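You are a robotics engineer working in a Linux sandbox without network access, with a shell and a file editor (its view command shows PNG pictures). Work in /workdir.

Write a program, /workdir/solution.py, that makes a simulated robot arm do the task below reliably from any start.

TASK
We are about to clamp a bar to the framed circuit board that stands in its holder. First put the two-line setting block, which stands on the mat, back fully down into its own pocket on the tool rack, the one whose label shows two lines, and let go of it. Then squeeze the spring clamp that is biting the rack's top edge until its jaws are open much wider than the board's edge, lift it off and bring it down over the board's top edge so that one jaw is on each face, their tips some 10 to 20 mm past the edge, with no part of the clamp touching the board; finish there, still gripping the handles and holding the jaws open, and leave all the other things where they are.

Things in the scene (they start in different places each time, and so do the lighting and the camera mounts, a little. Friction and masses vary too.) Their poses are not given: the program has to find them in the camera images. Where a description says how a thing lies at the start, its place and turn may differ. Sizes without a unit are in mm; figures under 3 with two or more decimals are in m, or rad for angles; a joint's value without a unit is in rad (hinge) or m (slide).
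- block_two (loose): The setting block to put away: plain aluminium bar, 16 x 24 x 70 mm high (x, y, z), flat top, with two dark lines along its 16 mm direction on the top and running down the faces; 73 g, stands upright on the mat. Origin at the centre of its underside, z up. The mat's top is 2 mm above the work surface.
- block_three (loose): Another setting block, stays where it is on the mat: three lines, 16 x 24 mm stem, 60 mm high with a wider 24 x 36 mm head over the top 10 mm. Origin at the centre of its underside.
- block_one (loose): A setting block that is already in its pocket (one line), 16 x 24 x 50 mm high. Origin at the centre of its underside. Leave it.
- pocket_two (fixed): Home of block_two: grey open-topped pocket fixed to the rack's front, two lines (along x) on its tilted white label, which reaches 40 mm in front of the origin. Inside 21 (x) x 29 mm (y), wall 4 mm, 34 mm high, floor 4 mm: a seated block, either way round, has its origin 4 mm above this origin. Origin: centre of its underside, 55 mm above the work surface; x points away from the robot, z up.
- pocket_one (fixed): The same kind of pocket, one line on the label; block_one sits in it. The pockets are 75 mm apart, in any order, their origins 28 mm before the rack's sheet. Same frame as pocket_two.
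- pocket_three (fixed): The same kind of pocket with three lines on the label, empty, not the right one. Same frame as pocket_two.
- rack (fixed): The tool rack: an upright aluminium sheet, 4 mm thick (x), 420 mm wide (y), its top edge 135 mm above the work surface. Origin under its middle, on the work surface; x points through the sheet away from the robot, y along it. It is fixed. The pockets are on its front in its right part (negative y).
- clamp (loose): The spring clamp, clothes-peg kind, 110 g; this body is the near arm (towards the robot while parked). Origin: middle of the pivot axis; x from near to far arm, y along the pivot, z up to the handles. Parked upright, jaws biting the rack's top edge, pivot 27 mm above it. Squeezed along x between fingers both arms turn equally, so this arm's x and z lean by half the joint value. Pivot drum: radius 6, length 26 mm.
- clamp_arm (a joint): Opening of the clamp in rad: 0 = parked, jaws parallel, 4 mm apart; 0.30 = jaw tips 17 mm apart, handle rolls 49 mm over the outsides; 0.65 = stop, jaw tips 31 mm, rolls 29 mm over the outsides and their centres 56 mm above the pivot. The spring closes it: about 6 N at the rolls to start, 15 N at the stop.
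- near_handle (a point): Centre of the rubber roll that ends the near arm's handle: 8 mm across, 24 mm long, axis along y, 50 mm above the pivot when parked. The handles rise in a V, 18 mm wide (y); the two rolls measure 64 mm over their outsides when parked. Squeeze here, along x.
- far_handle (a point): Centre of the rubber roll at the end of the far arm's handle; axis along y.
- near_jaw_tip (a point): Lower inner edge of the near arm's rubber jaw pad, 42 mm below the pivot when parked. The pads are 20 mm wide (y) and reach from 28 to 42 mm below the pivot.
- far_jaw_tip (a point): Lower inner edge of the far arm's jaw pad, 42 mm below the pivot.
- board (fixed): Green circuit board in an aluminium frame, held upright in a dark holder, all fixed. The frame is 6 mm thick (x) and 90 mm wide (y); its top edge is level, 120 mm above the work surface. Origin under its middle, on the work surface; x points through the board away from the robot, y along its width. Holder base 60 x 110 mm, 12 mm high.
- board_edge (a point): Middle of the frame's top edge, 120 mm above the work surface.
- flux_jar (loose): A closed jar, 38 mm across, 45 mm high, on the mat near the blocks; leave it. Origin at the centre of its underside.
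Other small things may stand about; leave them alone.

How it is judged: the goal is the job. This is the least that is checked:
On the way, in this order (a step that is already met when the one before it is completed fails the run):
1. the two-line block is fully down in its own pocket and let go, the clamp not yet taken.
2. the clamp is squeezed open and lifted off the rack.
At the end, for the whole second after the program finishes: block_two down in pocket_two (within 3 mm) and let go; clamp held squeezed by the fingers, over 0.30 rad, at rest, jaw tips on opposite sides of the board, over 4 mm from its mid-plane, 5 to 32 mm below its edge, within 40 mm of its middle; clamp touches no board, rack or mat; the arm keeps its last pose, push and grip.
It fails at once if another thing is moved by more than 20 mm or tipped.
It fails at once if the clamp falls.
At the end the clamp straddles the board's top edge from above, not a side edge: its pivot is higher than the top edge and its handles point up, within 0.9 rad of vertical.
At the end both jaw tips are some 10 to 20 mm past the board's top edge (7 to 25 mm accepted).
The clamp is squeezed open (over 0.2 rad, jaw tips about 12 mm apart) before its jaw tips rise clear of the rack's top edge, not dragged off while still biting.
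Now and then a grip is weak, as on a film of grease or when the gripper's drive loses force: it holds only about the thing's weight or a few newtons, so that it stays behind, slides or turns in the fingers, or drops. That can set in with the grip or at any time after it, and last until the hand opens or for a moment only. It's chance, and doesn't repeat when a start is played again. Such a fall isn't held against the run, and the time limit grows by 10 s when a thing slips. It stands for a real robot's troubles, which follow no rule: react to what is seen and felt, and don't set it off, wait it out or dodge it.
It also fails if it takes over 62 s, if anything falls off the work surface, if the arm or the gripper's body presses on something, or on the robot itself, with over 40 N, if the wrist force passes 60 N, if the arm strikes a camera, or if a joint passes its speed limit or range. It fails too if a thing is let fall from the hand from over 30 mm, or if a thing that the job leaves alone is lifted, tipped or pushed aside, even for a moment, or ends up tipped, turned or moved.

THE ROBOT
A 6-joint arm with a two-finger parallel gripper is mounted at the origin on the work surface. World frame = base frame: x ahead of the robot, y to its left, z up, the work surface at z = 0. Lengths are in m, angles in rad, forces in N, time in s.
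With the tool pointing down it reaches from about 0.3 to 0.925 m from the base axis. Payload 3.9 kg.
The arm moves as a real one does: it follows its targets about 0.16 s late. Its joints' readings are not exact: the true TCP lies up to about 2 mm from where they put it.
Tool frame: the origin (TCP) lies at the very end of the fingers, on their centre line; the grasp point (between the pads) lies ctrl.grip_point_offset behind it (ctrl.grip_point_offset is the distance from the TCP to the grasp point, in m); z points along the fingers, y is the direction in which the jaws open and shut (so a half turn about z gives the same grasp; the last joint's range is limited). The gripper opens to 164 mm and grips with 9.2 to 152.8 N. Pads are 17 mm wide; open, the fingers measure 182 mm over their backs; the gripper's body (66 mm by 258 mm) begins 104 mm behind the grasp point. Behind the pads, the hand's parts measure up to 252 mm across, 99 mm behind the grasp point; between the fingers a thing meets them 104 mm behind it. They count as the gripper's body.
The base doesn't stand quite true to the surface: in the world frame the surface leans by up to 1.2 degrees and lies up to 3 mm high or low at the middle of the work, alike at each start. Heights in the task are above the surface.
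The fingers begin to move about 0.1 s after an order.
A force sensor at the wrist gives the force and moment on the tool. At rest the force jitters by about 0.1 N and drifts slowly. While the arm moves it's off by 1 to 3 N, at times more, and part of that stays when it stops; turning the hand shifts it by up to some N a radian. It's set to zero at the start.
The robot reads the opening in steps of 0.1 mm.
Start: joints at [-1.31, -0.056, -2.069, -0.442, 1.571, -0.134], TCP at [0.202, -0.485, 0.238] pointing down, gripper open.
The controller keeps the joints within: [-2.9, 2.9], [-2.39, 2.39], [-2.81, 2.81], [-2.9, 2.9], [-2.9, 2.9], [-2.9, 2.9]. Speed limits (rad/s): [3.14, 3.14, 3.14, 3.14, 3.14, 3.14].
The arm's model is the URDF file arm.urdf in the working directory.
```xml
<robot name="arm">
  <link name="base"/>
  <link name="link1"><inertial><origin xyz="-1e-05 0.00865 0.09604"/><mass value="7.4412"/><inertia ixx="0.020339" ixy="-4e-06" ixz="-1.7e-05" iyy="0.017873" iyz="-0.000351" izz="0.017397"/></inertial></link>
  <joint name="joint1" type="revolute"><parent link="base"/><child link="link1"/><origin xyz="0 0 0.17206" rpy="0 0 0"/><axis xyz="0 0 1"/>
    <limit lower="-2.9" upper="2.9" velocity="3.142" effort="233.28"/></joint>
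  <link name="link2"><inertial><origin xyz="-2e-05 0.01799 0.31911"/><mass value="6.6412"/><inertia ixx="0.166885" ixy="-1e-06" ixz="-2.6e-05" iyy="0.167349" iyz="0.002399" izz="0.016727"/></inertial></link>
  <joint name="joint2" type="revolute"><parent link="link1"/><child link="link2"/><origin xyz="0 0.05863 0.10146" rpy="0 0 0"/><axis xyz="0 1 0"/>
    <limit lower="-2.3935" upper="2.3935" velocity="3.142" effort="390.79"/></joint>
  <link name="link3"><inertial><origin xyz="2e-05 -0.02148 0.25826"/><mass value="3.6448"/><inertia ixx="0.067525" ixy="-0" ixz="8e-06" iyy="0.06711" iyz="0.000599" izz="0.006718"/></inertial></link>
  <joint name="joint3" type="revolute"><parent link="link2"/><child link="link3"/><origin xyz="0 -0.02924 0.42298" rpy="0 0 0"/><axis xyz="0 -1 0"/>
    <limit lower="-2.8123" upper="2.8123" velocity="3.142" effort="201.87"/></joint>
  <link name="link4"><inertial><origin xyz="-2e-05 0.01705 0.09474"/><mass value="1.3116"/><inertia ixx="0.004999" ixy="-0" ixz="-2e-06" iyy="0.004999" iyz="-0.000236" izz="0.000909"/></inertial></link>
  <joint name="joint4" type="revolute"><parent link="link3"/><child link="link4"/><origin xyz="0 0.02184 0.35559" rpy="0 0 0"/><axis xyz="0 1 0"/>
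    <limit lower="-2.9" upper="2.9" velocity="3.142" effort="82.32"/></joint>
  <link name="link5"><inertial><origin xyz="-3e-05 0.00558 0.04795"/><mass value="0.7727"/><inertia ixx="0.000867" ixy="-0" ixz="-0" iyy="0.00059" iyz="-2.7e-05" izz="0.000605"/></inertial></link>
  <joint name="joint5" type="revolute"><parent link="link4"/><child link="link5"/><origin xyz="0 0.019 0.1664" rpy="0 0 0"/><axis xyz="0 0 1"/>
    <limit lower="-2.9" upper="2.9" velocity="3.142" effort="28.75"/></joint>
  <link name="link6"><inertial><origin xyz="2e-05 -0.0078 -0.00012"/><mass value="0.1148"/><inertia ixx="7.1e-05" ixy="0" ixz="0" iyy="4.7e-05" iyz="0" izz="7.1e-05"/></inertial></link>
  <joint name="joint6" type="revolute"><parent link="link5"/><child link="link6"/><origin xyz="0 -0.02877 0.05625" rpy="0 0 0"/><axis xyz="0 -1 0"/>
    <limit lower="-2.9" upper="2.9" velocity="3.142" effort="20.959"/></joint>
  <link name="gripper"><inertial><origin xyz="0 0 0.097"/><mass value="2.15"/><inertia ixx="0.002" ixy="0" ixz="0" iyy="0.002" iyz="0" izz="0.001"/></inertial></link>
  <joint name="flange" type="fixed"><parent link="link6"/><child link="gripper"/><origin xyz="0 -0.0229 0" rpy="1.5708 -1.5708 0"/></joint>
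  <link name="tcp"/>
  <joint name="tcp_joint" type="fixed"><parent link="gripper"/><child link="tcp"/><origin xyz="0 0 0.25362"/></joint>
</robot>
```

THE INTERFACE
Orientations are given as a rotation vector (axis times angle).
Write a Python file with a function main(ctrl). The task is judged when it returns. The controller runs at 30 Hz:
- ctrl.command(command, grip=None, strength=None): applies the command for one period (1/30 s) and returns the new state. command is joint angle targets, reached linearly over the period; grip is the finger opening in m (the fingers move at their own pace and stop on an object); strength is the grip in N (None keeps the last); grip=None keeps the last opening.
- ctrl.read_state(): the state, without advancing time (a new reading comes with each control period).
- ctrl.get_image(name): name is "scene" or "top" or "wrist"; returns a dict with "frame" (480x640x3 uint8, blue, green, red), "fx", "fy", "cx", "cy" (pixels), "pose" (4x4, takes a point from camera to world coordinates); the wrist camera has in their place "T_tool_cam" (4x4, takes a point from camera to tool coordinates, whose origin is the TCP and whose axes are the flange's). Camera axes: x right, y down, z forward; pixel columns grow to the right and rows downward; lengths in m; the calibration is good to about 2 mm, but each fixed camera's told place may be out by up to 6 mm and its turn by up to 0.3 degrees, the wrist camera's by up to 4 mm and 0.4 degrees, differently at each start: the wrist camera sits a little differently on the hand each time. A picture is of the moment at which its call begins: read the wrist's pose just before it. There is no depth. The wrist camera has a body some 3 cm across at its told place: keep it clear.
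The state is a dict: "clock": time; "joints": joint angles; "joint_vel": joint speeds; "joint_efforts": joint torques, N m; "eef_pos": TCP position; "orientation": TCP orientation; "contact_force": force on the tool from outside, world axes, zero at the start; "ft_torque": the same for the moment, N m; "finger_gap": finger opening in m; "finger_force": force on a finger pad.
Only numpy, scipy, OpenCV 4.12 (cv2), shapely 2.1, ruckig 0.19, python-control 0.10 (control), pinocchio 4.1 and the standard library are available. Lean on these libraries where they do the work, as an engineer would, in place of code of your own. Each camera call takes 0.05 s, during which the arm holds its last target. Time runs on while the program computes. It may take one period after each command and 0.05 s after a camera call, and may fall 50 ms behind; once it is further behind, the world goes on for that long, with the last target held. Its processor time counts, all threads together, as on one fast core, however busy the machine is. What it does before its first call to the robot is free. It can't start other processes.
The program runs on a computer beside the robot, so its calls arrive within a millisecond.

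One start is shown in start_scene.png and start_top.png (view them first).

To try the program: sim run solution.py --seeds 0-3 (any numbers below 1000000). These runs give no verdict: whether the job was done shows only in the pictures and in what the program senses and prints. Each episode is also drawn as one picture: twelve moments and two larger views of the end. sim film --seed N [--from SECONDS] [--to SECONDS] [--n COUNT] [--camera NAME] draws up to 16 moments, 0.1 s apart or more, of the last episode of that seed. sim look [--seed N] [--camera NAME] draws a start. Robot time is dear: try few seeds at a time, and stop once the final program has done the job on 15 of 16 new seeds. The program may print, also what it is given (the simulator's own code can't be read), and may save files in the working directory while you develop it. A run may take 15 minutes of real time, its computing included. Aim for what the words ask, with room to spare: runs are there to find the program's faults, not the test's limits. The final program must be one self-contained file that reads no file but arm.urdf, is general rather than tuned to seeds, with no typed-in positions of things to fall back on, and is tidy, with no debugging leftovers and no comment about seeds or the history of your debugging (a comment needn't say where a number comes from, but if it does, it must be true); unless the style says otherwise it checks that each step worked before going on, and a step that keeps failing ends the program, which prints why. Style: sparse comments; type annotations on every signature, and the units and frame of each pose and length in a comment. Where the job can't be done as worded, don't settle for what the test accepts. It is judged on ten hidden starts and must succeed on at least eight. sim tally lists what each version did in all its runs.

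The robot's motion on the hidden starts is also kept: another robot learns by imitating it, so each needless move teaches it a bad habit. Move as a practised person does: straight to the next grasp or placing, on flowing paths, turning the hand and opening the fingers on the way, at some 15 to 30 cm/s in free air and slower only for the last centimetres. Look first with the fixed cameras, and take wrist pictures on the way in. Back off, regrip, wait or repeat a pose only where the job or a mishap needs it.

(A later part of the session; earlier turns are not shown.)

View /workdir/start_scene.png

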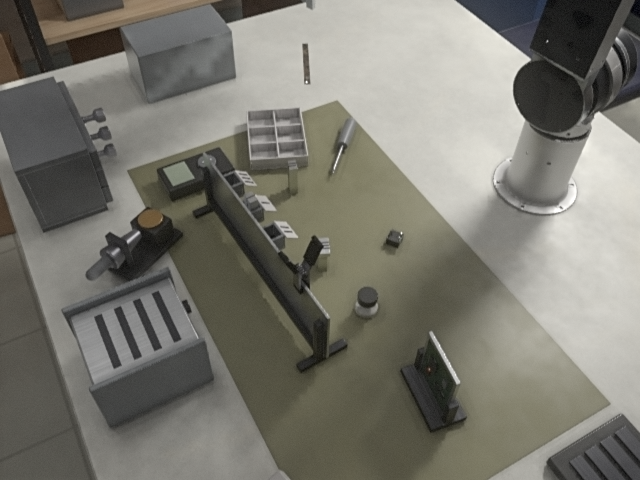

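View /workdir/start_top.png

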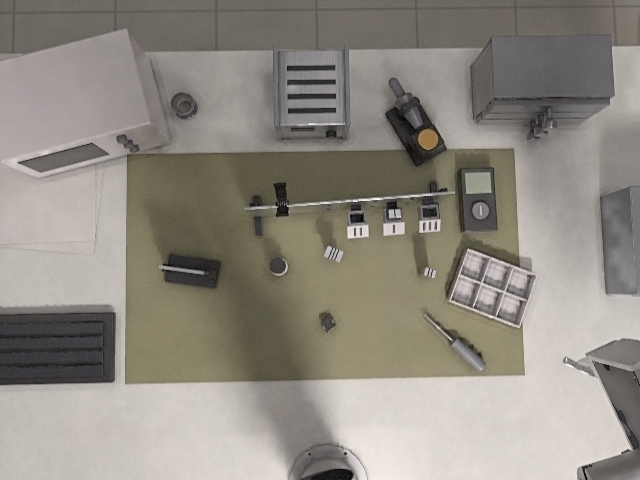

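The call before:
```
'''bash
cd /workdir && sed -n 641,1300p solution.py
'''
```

```text
    def grip(self, opening: float, strength: float | None = None) -> None:
        self.opening, self.strength = opening, strength

    def joints_at(self, clock: float) -> Array:
        self.target = self.origin
        for stroke in self.strokes:
            self.target = stroke.add_to(self.target, clock)
        joints = self.solve(self.target, self.joints)
        if joints is None:
            raise Failure("a pose is out of the arm's reach")
        return joints

    def step(self, ahead: float = 0.0) -> None:
        """Send the next target, slowing the whole motion if a joint would run too fast."""
        while self.strokes and self.strokes[0].end <= self.sent:
            self.origin = self.strokes.pop(0).add_to(self.origin, self.sent)
        span = self.clock + PERIOD + ahead - self.sent
        joints = self.joints_at(self.sent + span)
        excess = np.abs(joints - self.joints).max() / (JOINT_SPEED * span)
        if excess > 1:
            span /= excess
            joints = self.joints_at(self.sent + span)
        self.joints, self.sent = joints, self.sent + span
        self.clock = self.sent - ahead
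        self.state = self.ctrl.command(joints, grip=self.opening, strength=self.strength)

    def view(self, camera: str) -> View:
        # The target stands still while a picture is taken, so it is led by half that time.
        self.step(PICTURE_TIME / 2)
        image = self.ctrl.get_image(camera)
        K = np.array([[image["fx"], 0, image["cx"]], [0, image["fy"], image["cy"]], [0, 0, 1]])
        view = View(image["frame"], K, np.array(image["T_tool_cam" if camera == "wrist" else "pose"]),
                    self.tool, self.twist, self.gap)
        self.clock += PICTURE_TIME
        return view


# ---------------------------------------------------------------- the hand, steered by its camera

Aim = Callable[[], Array]  # TCP pose (world) by the latest estimates
Above = Callable[[float], Aim]  # the aim at a height (m) over a grasp or a resting place
GRIP = 40.0  # N
LOOK_EVERY = 0.25  # s
TRIES = 4


@dataclass
class Held:
    name: str
    gap: float  # m
    hull: Array  # m, the thing's frame
    edges: Edges | None  # for watching it in the fingers
    reference: Array | None = None  # pose in the tool frame as first measured


class Hand:
    def __init__(self, arm: Arm, found: dict[str, Array], order: Sequence[int]) -> None:
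        view = arm.view("wrist")
        self.arm, self.scene = arm, Scene(found, view)
        self.edges = {"pocket": pocket_edges(order), "block": block_edges(),
                      "clamp": parked_clamp_edges(), "board": board_edges()}
        self.seen = dict.fromkeys(self.edges, -np.inf)  # time of the last good fit
        self.looked = -np.inf
        self.finger_fits = 0
        self.held: Held | None = None
        self.slid = False
        self.digest(view, ())

    @property
    def holding(self) -> bool:
        return self.held is not None and abs(self.arm.gap - self.held.gap) < 0.004

    def hulls(self) -> list[tuple[str, Array]]:
        fingers = [("tool", hull) for hull in finger_hulls(self.arm.gap)]
        return fingers + [(self.held.name, self.held.hull)] if self.held else fingers

    def digest(self, view: View, names: Iterable[str]) -> Picture:
        scene, picture = self.scene, Picture(view.frame)
        scene.advance(view.tool, view.twist)
        self.looked = self.arm.clock
        if self.finger_fits < 3 and abs(view.gap - self.arm.opening) < 0.001:
            self.finger_fits += scene.update(picture, "tool", finger_edges(view.gap), scene.clear_view(), 0.75)
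        if self.holding and self.held.edges is not None:
            self.track_held(picture, self.held)
        mask = scene.clear_view(self.hulls())
        for name in names:
            if scene.parent[name] != "tool" and scene.update(picture, name, self.edges[name], mask):
                self.seen[name] = self.looked
        return picture

    def track_held(self, picture: Picture, held: Held) -> None:
        """Follow a slide or swing in the fingers; changes too small to matter are taken as noise."""
        known = self.scene.local(held.name)
        before = known if held.reference is None else held.reference
        slide, swing = [0.0005, 0.0005, 0.006, 0, 0, 0], [0.003, 0.002, 0.006, 0.03, 0.05, 0]
        for sigma in (slide, swing):
            trial = copy.deepcopy(self.scene)
            trial.P[:] = 0
            trial.place(held.name, "tool", before, sigma)
            if trial.update(picture, held.name, held.edges, trial.clear_view(), 0.5):
                self.seen[held.name] = self.looked
                after, foot = trial.local(held.name), np.array([0, 0, held.hull[:, 2].min()])
                if np.any(np.abs(apply(after, foot) - apply(before, foot)) > (0.008, 0.003, 0.004)):
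                    self.scene.place(held.name, "tool", after @ np.linalg.inv(before) @ known, [0] * 6)
                    self.slid, held.reference = True, after
                elif held.reference is None and sigma is slide:
                    held.reference = after
                return

    def look(self, *names: str) -> Picture:
        return self.digest(self.arm.view("wrist"), names)

    def in_sight(self, names: Sequence[str]) -> bool:
        now = copy.copy(self.scene)
        now.tool, now.twist = self.arm.tool, self.arm.twist
        mask = now.clear_view(self.hulls())
        return any(self.held and name == self.held.name or now.shown(name, self.edges[name].points, mask).any()
                   for name in names)

    def recognise(self, name: str, parent: str, poses: Iterable[Array], sigma: Sequence[float]) -> bool:
        """Look for a thing near each of these poses in its parent, and keep the one that fits."""
        picture = self.look()
        for nominal in poses:
            self.scene.place(name, parent, nominal, sigma)
            if self.scene.update(picture, name, self.edges[name], self.scene.clear_view(self.hulls()), 0.65):
                self.seen[name] = self.looked
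                return True
        return False

    def step(self, firm: bool = False) -> None:
        """One control period. With `firm`, a weak or sliding grip counts as a mishap too."""
        arm = self.arm
        arm.step()
        if np.linalg.norm(arm.force) > 30:
            arm.halt()
            raise Mishap("the hand ran into something")
        weak = self.slid or arm.state["finger_force"] < GRIP / 2
        if self.held and (not self.holding or firm and weak):
            arm.halt(here=firm)
            raise Mishap(f"the {self.held.name} slipped in the fingers")

    def go(self, aim: Aim, speed: float = FAST, lead: float = 0.0, watch: Sequence[str] = (),
           firm: bool = False) -> None:
        """Move to the aim, steering by wrist pictures of the watched things on the way.

        Returns `lead` seconds before the target arrives, so that the next move blends in."""
        arm = self.arm
        until = arm.move(aim(), speed) - lead
        while arm.clock < until:
            if arm.clock > self.looked + LOOK_EVERY and self.in_sight(watch):
                self.look(*watch)
                large = separation(arm.goal, aim()) > 0.0015
                end = arm.move(aim(), speed)
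                until = max(until, end - 0.15) if large else until
            self.step(firm)

    def wait(self, done: Callable[[], bool], timeout: float) -> bool:
        until = self.arm.clock + timeout
        while not (result := done()) and self.arm.clock < until:
            self.step()
        return result

    def settle(self, within: float) -> None:
        self.wait(lambda: separation(self.arm.tool, self.arm.goal) < within, 1.0)

    def rise(self, height: float, speed: float = FAST, **options: Any) -> None:
        """Straight up to this TCP height (m, world), unless already above it."""
        goal = raised(self.arm.goal, max(0.0, height - self.arm.goal[2, 3]))
        self.go(lambda: goal, speed, **options)

    def in_line(self, above: Above) -> bool:
        """Whether going straight down, more or less, leads to the aim."""
        return separation(self.arm.goal, above(self.arm.goal[2, 3] - above(0)()[2, 3])()) < 0.008

    def confirm(self, name: str, aim: Aim) -> None:
        """Go no closer to a thing unless the wrist camera has just found it."""
        for attempt in range(TRIES + 1):
            if self.seen[name] > self.arm.clock - LOOK_EVERY:
                return
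            if attempt:
                self.settle(0.002)
                self.scene.loosen(name, [0.003, 0.003, 0.001, 0, 0, 0.02])
            self.look(name)
            self.go(aim, lead=0.25)
            if self.seen[name] == self.looked:
                return
        raise Mishap(f"the wrist camera does not find the {name}")

    def close_on(self, name: str, width: float) -> None:
        arm = self.arm
        self.settle(0.004)
        arm.grip(0.0, GRIP)
        self.wait(lambda: arm.gap < width + 0.003 and arm.state["finger_force"] > 0.9 * GRIP, 1.0)
        if abs(arm.gap - width) > 0.003:
            raise Mishap(f"the fingers closed to {arm.gap * 1000:.0f} mm on the {name}")

    def hold(self, name: str, thing: Array, hull: Array, edges: Edges | None = None) -> None:
        """The thing, at this world pose, now goes with the hand; the fingers have centred it."""
        in_tool = np.linalg.inv(self.arm.tool) @ thing
        axis = np.abs(in_tool[1, :3]).argmax()
        skew = np.cross(in_tool[:3, axis] * np.sign(in_tool[1, axis]), (0, 1, 0))
        in_tool[:3, :3] = pin.exp3(skew) @ in_tool[:3, :3]
        in_tool[1, 3] -= apply(in_tool, hull.mean(axis=0))[1]
        self.scene.place(name, "tool", in_tool, [0] * 6)
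        self.held, self.slid = Held(name, self.arm.gap, hull, edges), False

    def carrying(self, place: Callable[[], Array]) -> Above:
        """Aims that bring the held thing over a pose in the world."""
        scene, name = self.scene, self.held.name
        return lambda height: lambda: raised(place(), height) @ np.linalg.inv(scene.local(name))

    def touch_down(self, above: Above) -> float:
        """Lower the held thing until it rests; returns its height (m) over the expected place."""
        arm = self.arm
        for height, speed, lead, push in ((0.004, 0.05, 0.14, 5.0), (-0.007, 0.012, -LAG, 3.0)):
            goal = above(height)()
            goal[2, 3] = min(goal[2, 3], arm.goal[2, 3])
            end = arm.move(goal, speed) - lead
            if self.wait(lambda: arm.force[2] > push, end - arm.clock):
                break
        arm.halt()
        return arm.tool[2, 3] - above(0)()[2, 3]

    def let_go(self, opening: float) -> None:
        self.held = None
        self.arm.grip(opening)
        if not self.wait(lambda: self.arm.gap > opening - 0.002, 1.5):
            raise Failure("the fingers do not open")


def top_grasp(height: float, turn: float, lean: float = 0.0) -> Array:
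    """TCP pose in a thing's frame: pointing down at height (m), its x turned by turn (rad), the
    hand leaning towards its x by lean (rad)."""
    return pose((0, 0, height), (0, 0, turn)) @ pose(rotvec=(0, lean, 0)) @ pose(rotvec=(np.pi, 0, 0))


def room(tool: Array, opening: float, obstacles: Array) -> float:
    """Least distance (m) from the body and fingers at this TCP pose to the points (m, world)."""
    points = apply(np.linalg.inv(tool), obstacles)
    parts = ((BODY_HALF, BODY_Z), ((0.009, opening / 2 + 0.012), (BODY_Z[1], 0.0)))
    return min(np.linalg.norm(points - points.clip((-x, -y, z0), (x, y, z1)), axis=1).min()
               for (x, y), (z0, z1) in parts)


def fixtures(scene: Scene, order: Sequence[int]) -> Array:
    """Points (m, world) on the upper sides of the rack, the pockets, the parked clamp and the board."""
    def spread(low: float, high: float) -> Array:
        return np.linspace(low, high, round((high - low) / 0.006) + 1)

    pocket, right = scene.pose("pocket"), -order.index(2) * POCKET_PITCH
    rack = np.r_[box((SHEET_X - 0.002,), spread(right - 0.06, right + 0.39), spread(-0.02, RACK_TOP - POCKET_BASE)),
                 box(spread(-0.04, 0.015), spread(right - 0.022, right + 0.172), (LABEL_Z[0], POCKET_RIM)),
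                 box((-0.010, 0.010), spread(-0.014, 0.014) + right + order.index(1) * POCKET_PITCH, (BLOCK_ONE_TOP,))]
    clamp = box(spread(-0.032, 0.032), spread(-0.013, 0.013), (ROLL[2] + ROLL_RADIUS,))
    board = box((-0.003, 0.003), spread(-0.050, 0.050), spread(0.03, BOARD_TOP))
    return np.r_[apply(pocket, rack), apply(scene.pose("clamp"), clamp), apply(scene.pose("board"), board)]


# ---------------------------------------------------------------- the block

BLOCK_HULL = box((-0.0095, 0.0095), (-0.0135, 0.0135), (-0.002, BLOCK_SIZE[2] + 0.002))
FINGER_PLAY = 0.018  # m that the fingers are opened beyond a thing's width
LOOSE = [0.003, 0.003, 0.001, 0, 0, 0.06]  # uncertainty (m, rad) of a thing just let go or found


def low_grasp(along: float, turn: float, lean: float) -> Array:
    """TCP pose just clear of the mat, in the frame on the mat under a lying block's middle."""
    return pose((along, 0, 0)) @ top_grasp(0.004 + 0.008 * abs(np.sin(lean)), turn, lean)


def end_grasp(sign: int) -> Array:
    """The hand leans over a lying block's +x or -x end; over +x the camera sees that end's face."""
    return low_grasp(sign * 0.020, 0, sign * 0.6)


def stood_up(flat: bool, sign: int) -> Array:
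    """The motion, in that same frame, that stands the block on the mat with this end up."""
    return pose((0, 0, BLOCK_SIZE[2] / 2), (0, -sign * np.pi / 2, 0)) @ pose((0, 0, -lying_pose(flat)[2, 3]))


class BlockJob:
    def __init__(self, hand: Hand, order: Sequence[int], top: View, found: Array) -> None:
        self.hand, self.arm, self.scene, self.order = hand, hand.arm, hand.scene, order
        self.top, self.found = top, found  # the first picture, and the block's pose (world) in it
        self.stand = self.scene.local("block")  # where it last stood, on the surface
        self.seat = pose((0, 0, POCKET_FLOOR))  # in the pocket's frame

    def attempt(self) -> None:
        self.pick()
        self.insert()
        self.leave()

    def plan_grasp(self) -> tuple[float, float, float]:
        """The hand's turn (rad) on the block and on the pocket, and the grasp's depth (m).

        The wide body must clear the parked clamp at both places: across the block's 16 mm is
        best, since the hand then hardly turns for the clamp; failing that, across its 24 mm."""
        block, seat = self.scene.pose("block"), self.scene.pose("pocket") @ self.seat
        obstacles = fixtures(self.scene, self.order)
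        obstacles = obstacles[obstacles[:, 2] > seat[2, 3] + 0.085]
        options = []
        for quarter, depth in itertools.product(range(4), (0.028, 0.016)):
            turn, place_turn = quarter * np.pi / 2, -np.pi / 2 * (quarter % 2)
            pick = block @ top_grasp(BLOCK_SIZE[2] - depth, turn)
< truncated lines 305-324 >
...         hand.rise(above(depth + 0.080)()[2, 3], lead=0.3)
            hand.go(above(depth + 0.080), lead=0.45, watch=("pocket", "block"))
            hand.go(above(depth + 0.010), 0.15, lead=0.28, watch=("pocket", "block"))
            hand.confirm("block", above(depth + 0.010))
        hand.go(above(0), 0.10, watch=("block",))
        self.stand = scene.local("block")
        hand.close_on("block", width)
        hand.hold("block", scene.pose("block"), BLOCK_HULL)

    def insert(self) -> None:
        hand, arm, scene = self.hand, self.arm, self.scene
        above = hand.carrying(lambda: scene.pose("pocket") @ self.seat)
        mouth, carry = POCKET_RIM - POCKET_FLOOR + 0.006, BLOCK_ONE_TOP - POCKET_FLOOR + 0.018
        hand.rise(above(carry)()[2, 3], lead=0.45, watch=("pocket",), firm=True)
        hand.go(above(carry), lead=0.3, watch=("pocket",))
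        hand.go(above(mouth), 0.08, lead=0.15, watch=("pocket",))
        hand.confirm("pocket", above(mouth))
        short = hand.touch_down(above)
        if short > 0.024:  # less than that is a slide in the fingers
            raise Mishap(f"the block stuck {short * 1000:.0f} mm above the pocket's floor")
        hand.let_go(arm.gap + 0.008)

    def leave(self) -> None:
        """Rise out of the way and see that the block is down in its pocket."""
        hand, scene = self.hand, self.scene
        scene.place("block", "pocket", self.seat, [0.0015, 0.0015, 0.001, 0, 0, 0.08])
        began = self.arm.clock
        hand.rise(scene.pose("clamp")[2, 3] + CLAMP_HOVER, lead=0.45, watch=("block",))
        if hand.seen["block"] < began:
            hand.settle(0.005)
            if not self.seated():
                raise Mishap("the block is not down in its pocket")

    def seated(self) -> bool:
        return self.hand.recognise("block", "pocket", [self.seat], [0.0015, 0.0015, 0.001, 0, 0, 0.08])

    def recover(self) -> bool:
        """Get the block standing free on the mat again; returns True if it fell into its pocket."""
        hand, arm, scene = self.hand, self.arm, self.scene
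        hand.edges["block"] = block_edges()
        if hand.holding:
            self.put_down(self.stand)
        else:
            hand.let_go(BLOCK_SIZE[1] + FINGER_PLAY * (arm.tool[2, 3] < 0.09))
        top = scene.pose("surface") @ self.stand @ pose((0, 0, BLOCK_SIZE[2]))
        if top[2, 2] > 0.9 and np.linalg.norm(top[:2, 3] - arm.goal[:2, 3]) < 0.03:
            hand.rise(top[2, 3] + 0.012, 0.15)
            if hand.recognise("block", "surface", [self.stand], LOOSE):
                return False
        hand.rise(scene.pose("clamp")[2, 3] + CLAMP_HOVER, lead=0.3)
        lost_at = arm.goal[:3, 3]
        for left in (0.06, 0.25, -0.13):
            overview = pose(lost_at + (-0.02, left, 0.03)) @ top_grasp(0, -np.pi / 2)
            hand.go(lambda: overview)
            hand.settle(0.002)
            if self.seated():
                return True
            if way := self.spot_fallen():
                if way != "upright":
                    self.stand_up(way == "flat", self.lay_in_the_open(way == "flat"))
                return False
        raise Failure("the block fell and is not to be seen on the mat")

    def put_down(self, place: Array, play: float = FINGER_PLAY) -> None:
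        """Set the held block on the mat at this pose on the surface, and open the fingers."""
        hand, arm, scene = self.hand, self.arm, self.scene
        above = hand.carrying(lambda: scene.pose("surface") @ place)
        if not hand.in_line(above):
            hand.rise(above(0.125)()[2, 3], lead=0.2)
            hand.go(above(0.125), lead=0.2)
        if arm.goal[2, 3] > above(0.030)()[2, 3]:
            hand.go(above(0.030), 0.18, lead=0.2)
        hand.touch_down(above)
        hand.let_go(arm.gap + play)
        scene.place("block", "surface", place, LOOSE)

    def spot_fallen(self) -> str | None:
        """Search the mat under the wrist camera; says how the block is found: upright, flat or on edge."""
        hand, scene = self.hand, self.scene
        view = self.arm.view("wrist")
        scene.advance(view.tool, view.twist)
        view.camera = np.linalg.inv(scene.pose("surface")) @ scene.pose("camera")
        below = pose((*view.camera[:2, 3], 0))
        ways = {"upright": (BLOCK_LAYERS, block_edges(), np.eye(4))}
        for way, flat in (("flat", True), ("on edge", False)):
            ways[way] = lying_layers(flat), lying_edges(flat), lying_pose(flat)
        found = {way: search(view, layers, below, (0.2, 0.2), HALF_TURN) for way, (layers, _, _) in ways.items()}
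        way = max(found, key=lambda w: found[w][0])
        (score, place), (_, edges, lie) = found[way], ways[way]
        hand.edges["block"] = edges
        if score > 0.7 and hand.recognise("block", "surface", [raised(place, MAT) @ lie], LOOSE):
            return way
        hand.edges["block"] = block_edges()
        return None

    def take_lying(self, flat: bool, grasp: Array, width: float) -> None:
        """Pick the lying block up by this TCP pose in the frame on the mat under its middle."""
        hand, scene = self.hand, self.scene

        def above(height: float) -> Aim:
            return lambda: raised(scene.pose("block") @ np.linalg.inv(lying_pose(flat)) @ grasp, height)

        hand.go(above(0.025), 0.15, lead=0.1, watch=("block",))
        hand.go(above(0), 0.06, watch=("block",))
        self.stand = scene.local("block")
        hand.close_on("block", width)
        hand.hold("block", scene.pose("block"), BLOCK_HULL)

    def free_spot(self, flat: bool, near: Array, obstacles: Array) -> Array:
        """A frame on the mat (world) where the hand can lean over both ends of the lying block."""
        needed = [raised(low_grasp(0, 0, 0), 0.04)]
        for sign in (1, -1):
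            needed += [end_grasp(sign), stood_up(flat, sign) @ end_grasp(sign)]
        spots = [self.scene.pose("pocket") @ pose((x, y, MAT - POCKET_BASE), (0, 0, turn - np.pi / 2))
                 for x in np.arange(-0.28, -0.08, 0.015) for y in np.arange(-0.2, 0.4, 0.02)
                 for turn in np.arange(-0.8, 0.9, 0.2)]
        for spot in sorted(spots, key=lambda s: separation(s, near)):
            if (np.linalg.norm(spot[:2, 3]) > 0.35 and np.abs(apply(np.linalg.inv(self.found), spot[:3, 3])).max() < 0.3
                    and all(room(spot @ grasp, 0.045, obstacles) > 0.005 for grasp in needed[1:])
                    and self.arm.reaches(*(spot @ grasp for grasp in needed))):
                return spot
        raise Failure("there is no free place to stand the fallen block up")

    def lay_in_the_open(self, flat: bool) -> Array:
        """Move the lying block to a free spot, and return that spot."""
        hand, arm, scene = self.hand, self.arm, self.scene
        width, lie = BLOCK_SIZE[1 if flat else 0], lying_pose(flat)
        here, surface = scene.pose("block") @ np.linalg.inv(lie), scene.pose("surface")
        others = apply(surface @ np.linalg.inv(scene.nominal["surface"]), clutter(self.top, self.found))
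        obstacles = np.r_[fixtures(scene, self.order), others]
        spot = self.free_spot(flat, here, obstacles)

        def merit(grasp: Array, across: float, place: Array) -> float:
            clear = min(0.010, *(room(frame @ grasp, across + 0.012, obstacles) for frame in (here, place)))
            effort = separation(arm.goal, here @ grasp) + separation(here @ grasp, place @ grasp)
            return clear - 0.002 * effort

        options = [(low_grasp(0, quarter * np.pi / 2, lean), BLOCK_SIZE[2] if quarter % 2 else width, place)
                   for quarter in range(4) for lean in (0, -0.35, 0.35, -0.7, 0.7)
                   for place in (spot, spot @ pose(rotvec=(0, 0, np.pi)))]
        for grasp, across, place in sorted(options, key=lambda option: -merit(*option)):
            if merit(grasp, across, place) > 0 and arm.reaches(here @ grasp, place @ grasp, spot @ end_grasp(1)):
                break
        else:
            raise Failure("the fallen block lies where the hand has no room")
        arm.grip(across + 0.012)
        hand.go(lambda: raised(here @ grasp, 0.20), lead=0.2, watch=("block",))
        self.take_lying(flat, grasp, across)
        self.put_down(np.linalg.inv(surface) @ place @ lie, 0.012)
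        hand.rise(spot[2, 3] + 0.07, lead=0.2)
        scene.place("block", "surface", np.linalg.inv(surface) @ spot @ lie, LOOSE)
        return spot

    def stand_up(self, flat: bool, spot: Array) -> None:
        """Take the lying block by the end that has the lines on it and set it down upright."""
        hand, arm, scene = self.hand, self.arm, self.scene
        width = BLOCK_SIZE[1 if flat else 0]
        arm.grip(width + FINGER_PLAY)
        hand.go(lambda: raised(spot @ end_grasp(1), 0.04))
        hand.settle(0.002)
        picture = hand.look("block")
        if copy.deepcopy(scene).update(picture, "block", line_edges(0.006, BLOCK_SIZE[2]), scene.clear_view(), 0.7):
            sign, end = 1, np.eye(4)
        else:
            sign, end = -1, pose((0, 0, BLOCK_SIZE[2]), (np.pi, 0, 0))
            hand.go(lambda: raised(spot @ end_grasp(-1), 0.04), lead=0.1)
        self.take_lying(flat, end_grasp(sign), width)
        scene.place("block", "tool", scene.local("block") @ end, [0] * 6)
        self.stand = np.linalg.inv(scene.pose("surface")) @ spot @ stood_up(flat, sign) @ lying_pose(flat) @ end
        hand.rise(arm.goal[2, 3] + 0.07, lead=0.3)
        hand.go(hand.carrying(lambda: scene.pose("surface") @ self.stand)(0.025), lead=0.1)
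        self.put_down(self.stand)
        hand.edges["block"] = block_edges()


# ---------------------------------------------------------------- the clamp

ROLL_DEPTH = 0.022  # m from the fingertips up to the rolls' centres
CLAMP_HOVER = ROLL[2] + 0.035  # m from the pivot up to the TCP, passing over the handles
TIP_DEPTH = 0.015  # m from the board's edge down to the jaw tips
SQUEEZED_ROLL, SQUEEZED_TIP = opened(ROLL, CLAMP_STOP), opened(JAW_TIP, CLAMP_STOP)
SQUEEZED_WIDTH = 2 * (SQUEEZED_ROLL[0] + ROLL_RADIUS)
CLAMP_OPENING = 2 * (ROLL[0] + ROLL_RADIUS) + FINGER_PLAY


class ClampJob:
    def __init__(self, hand: Hand) -> None:
        self.hand, self.arm, self.scene = hand, hand.arm, hand.scene
        self.parked = self.scene.local("clamp")  # in the pocket's frame

    def attempt(self) -> None:
        self.squeeze()
        self.straddle()

    def squeeze(self) -> None:
        hand, arm, scene = self.hand, self.arm, self.scene

        def above(height: float) -> Aim:
            return lambda: raised(scene.pose("clamp") @ top_grasp(ROLL[2] - ROLL_DEPTH, -np.pi / 2), height)

        arm.grip(CLAMP_OPENING)
        hand.go(above(CLAMP_HOVER - ROLL[2] + ROLL_DEPTH), lead=0.3, watch=("pocket", "clamp"))
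        hand.go(above(ROLL_DEPTH + 0.010), 0.10, lead=0.22, watch=("clamp",))
        hand.confirm("clamp", above(ROLL_DEPTH + 0.010))
        hand.go(above(0), 0.09, watch=("clamp",))
        if scene.parent["clamp"] == "pocket":
            self.parked[1, 3] = scene.local("clamp")[1, 3]
        hand.close_on("clamp", SQUEEZED_WIDTH)
        # The rolls stay on the pads as the handles close, rolling a little, so the pivot sinks.
        sink = SQUEEZED_ROLL[2] - ROLL[2] + ROLL_RADIUS * CLAMP_STOP / 2
        hull = box((-0.024, 0.024), (-0.015, 0.015), (-0.044, SQUEEZED_ROLL[2]))
        hand.hold("clamp", raised(scene.pose("clamp"), -sink), hull, squeezed_clamp_edges())

    def straddle(self) -> None:
        hand, arm, scene = self.hand, self.arm, self.scene
        tips_above = hand.carrying(lambda: scene.pose("board") @ pose((0, 0, BOARD_TOP - SQUEEZED_TIP[2])))
        carry = RACK_TOP - BOARD_TOP + 0.020
        hand.rise(tips_above(carry)()[2, 3], 0.15, lead=0.25, watch=("clamp",), firm=True)
        hand.go(tips_above(carry), lead=0.3, watch=("board",))
        hand.go(tips_above(0.010), 0.08, lead=0.18, watch=("board",))
        hand.confirm("board", tips_above(0.010))
        for _ in range(TRIES):
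            hand.go(tips_above(-TIP_DEPTH), 0.05, watch=("board",))
            hand.settle(0.001)
            hand.look("board")
            if separation(arm.goal, tips_above(-TIP_DEPTH)()) < 0.002:
                return
        raise Mishap("the clamp keeps sliding in the fingers")

    def recover(self) -> bool:
        """Have the clamp biting an edge again, and the open hand above it."""
        hand, arm, scene = self.hand, self.arm, self.scene
        parent, nominal = "pocket", self.parked
        x, y, z = apply(np.linalg.inv(scene.pose("board")), arm.tool[:3, 3])
        lost = hand.held is None or arm.gap < hand.held.gap - 0.004
        if abs(x) < 0.02 and abs(y) < 0.05 and (lost or not hand.holding and z < BOARD_TOP + 0.075):
            parent, nominal = "board", pose((0, 0, BOARD_TOP + PIVOT - RACK_TOP))
        if not lost:
            self.park(hand.carrying(lambda: scene.pose(parent) @ nominal))
        hand.let_go(CLAMP_OPENING)
        hover = scene.pose(parent) @ nominal @ top_grasp(CLAMP_HOVER, -np.pi / 2)
        hand.rise(hover[2, 3], 0.15, lead=0.1)
        hand.go(lambda: hover)
        hand.settle(0.002)
        guesses = [raised(nominal, height) for height in (0, 0.010, -0.010, -0.020)]
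        if not hand.recognise("clamp", parent, guesses, [0.002, 0.006, 0.005, 0, 0, 0.02]):
            raise Failure("the clamp has fallen, and cannot be squeezed open where it lies")
        return False

    def park(self, above: Above) -> None:
        """Put the jaws over an edge again, so that the hand can open for a fresh grip."""
        hand, arm = self.hand, self.arm
        hand.held = None
        if not hand.in_line(above):
            hand.rise(above(0.035)()[2, 3], 0.10, lead=0.1)
            hand.go(above(0.035), 0.2, lead=0.1)
        if hand.touch_down(above) > 0.005:
            # The jaws have shut and rest on the edge, which carries the clamp for a new squeeze.
            hand.let_go(arm.gap + 0.004)
            hand.close_on("clamp", SQUEEZED_WIDTH)
            hand.touch_down(above)


def persist(job: BlockJob | ClampJob) -> None:
    """Do a job, recovering from mishaps; one that keeps coming ends the program."""
    for attempt in range(TRIES):
        try:
            if not (attempt and job.recover()):
                job.attempt()
            return
        except Mishap as mishap:
            print(f"At {job.arm.state['clock']:.1f} s {mishap}.")
            reason = mishap
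    raise Failure(f"{TRIES} tries failed; in the last, {reason}")


def main(ctrl: Any) -> None:
    try:
        arm = Arm(ctrl)
        top = arm.view("top")
        found, order = survey(top)
        hand = Hand(arm, found, order)
        persist(BlockJob(hand, order, top, found["block"]))
        persist(ClampJob(hand))
        print("Done: the block is in its pocket and the open clamp straddles the board.")
    except Failure as reason:
        print(f"Stopped: {reason}.")
```

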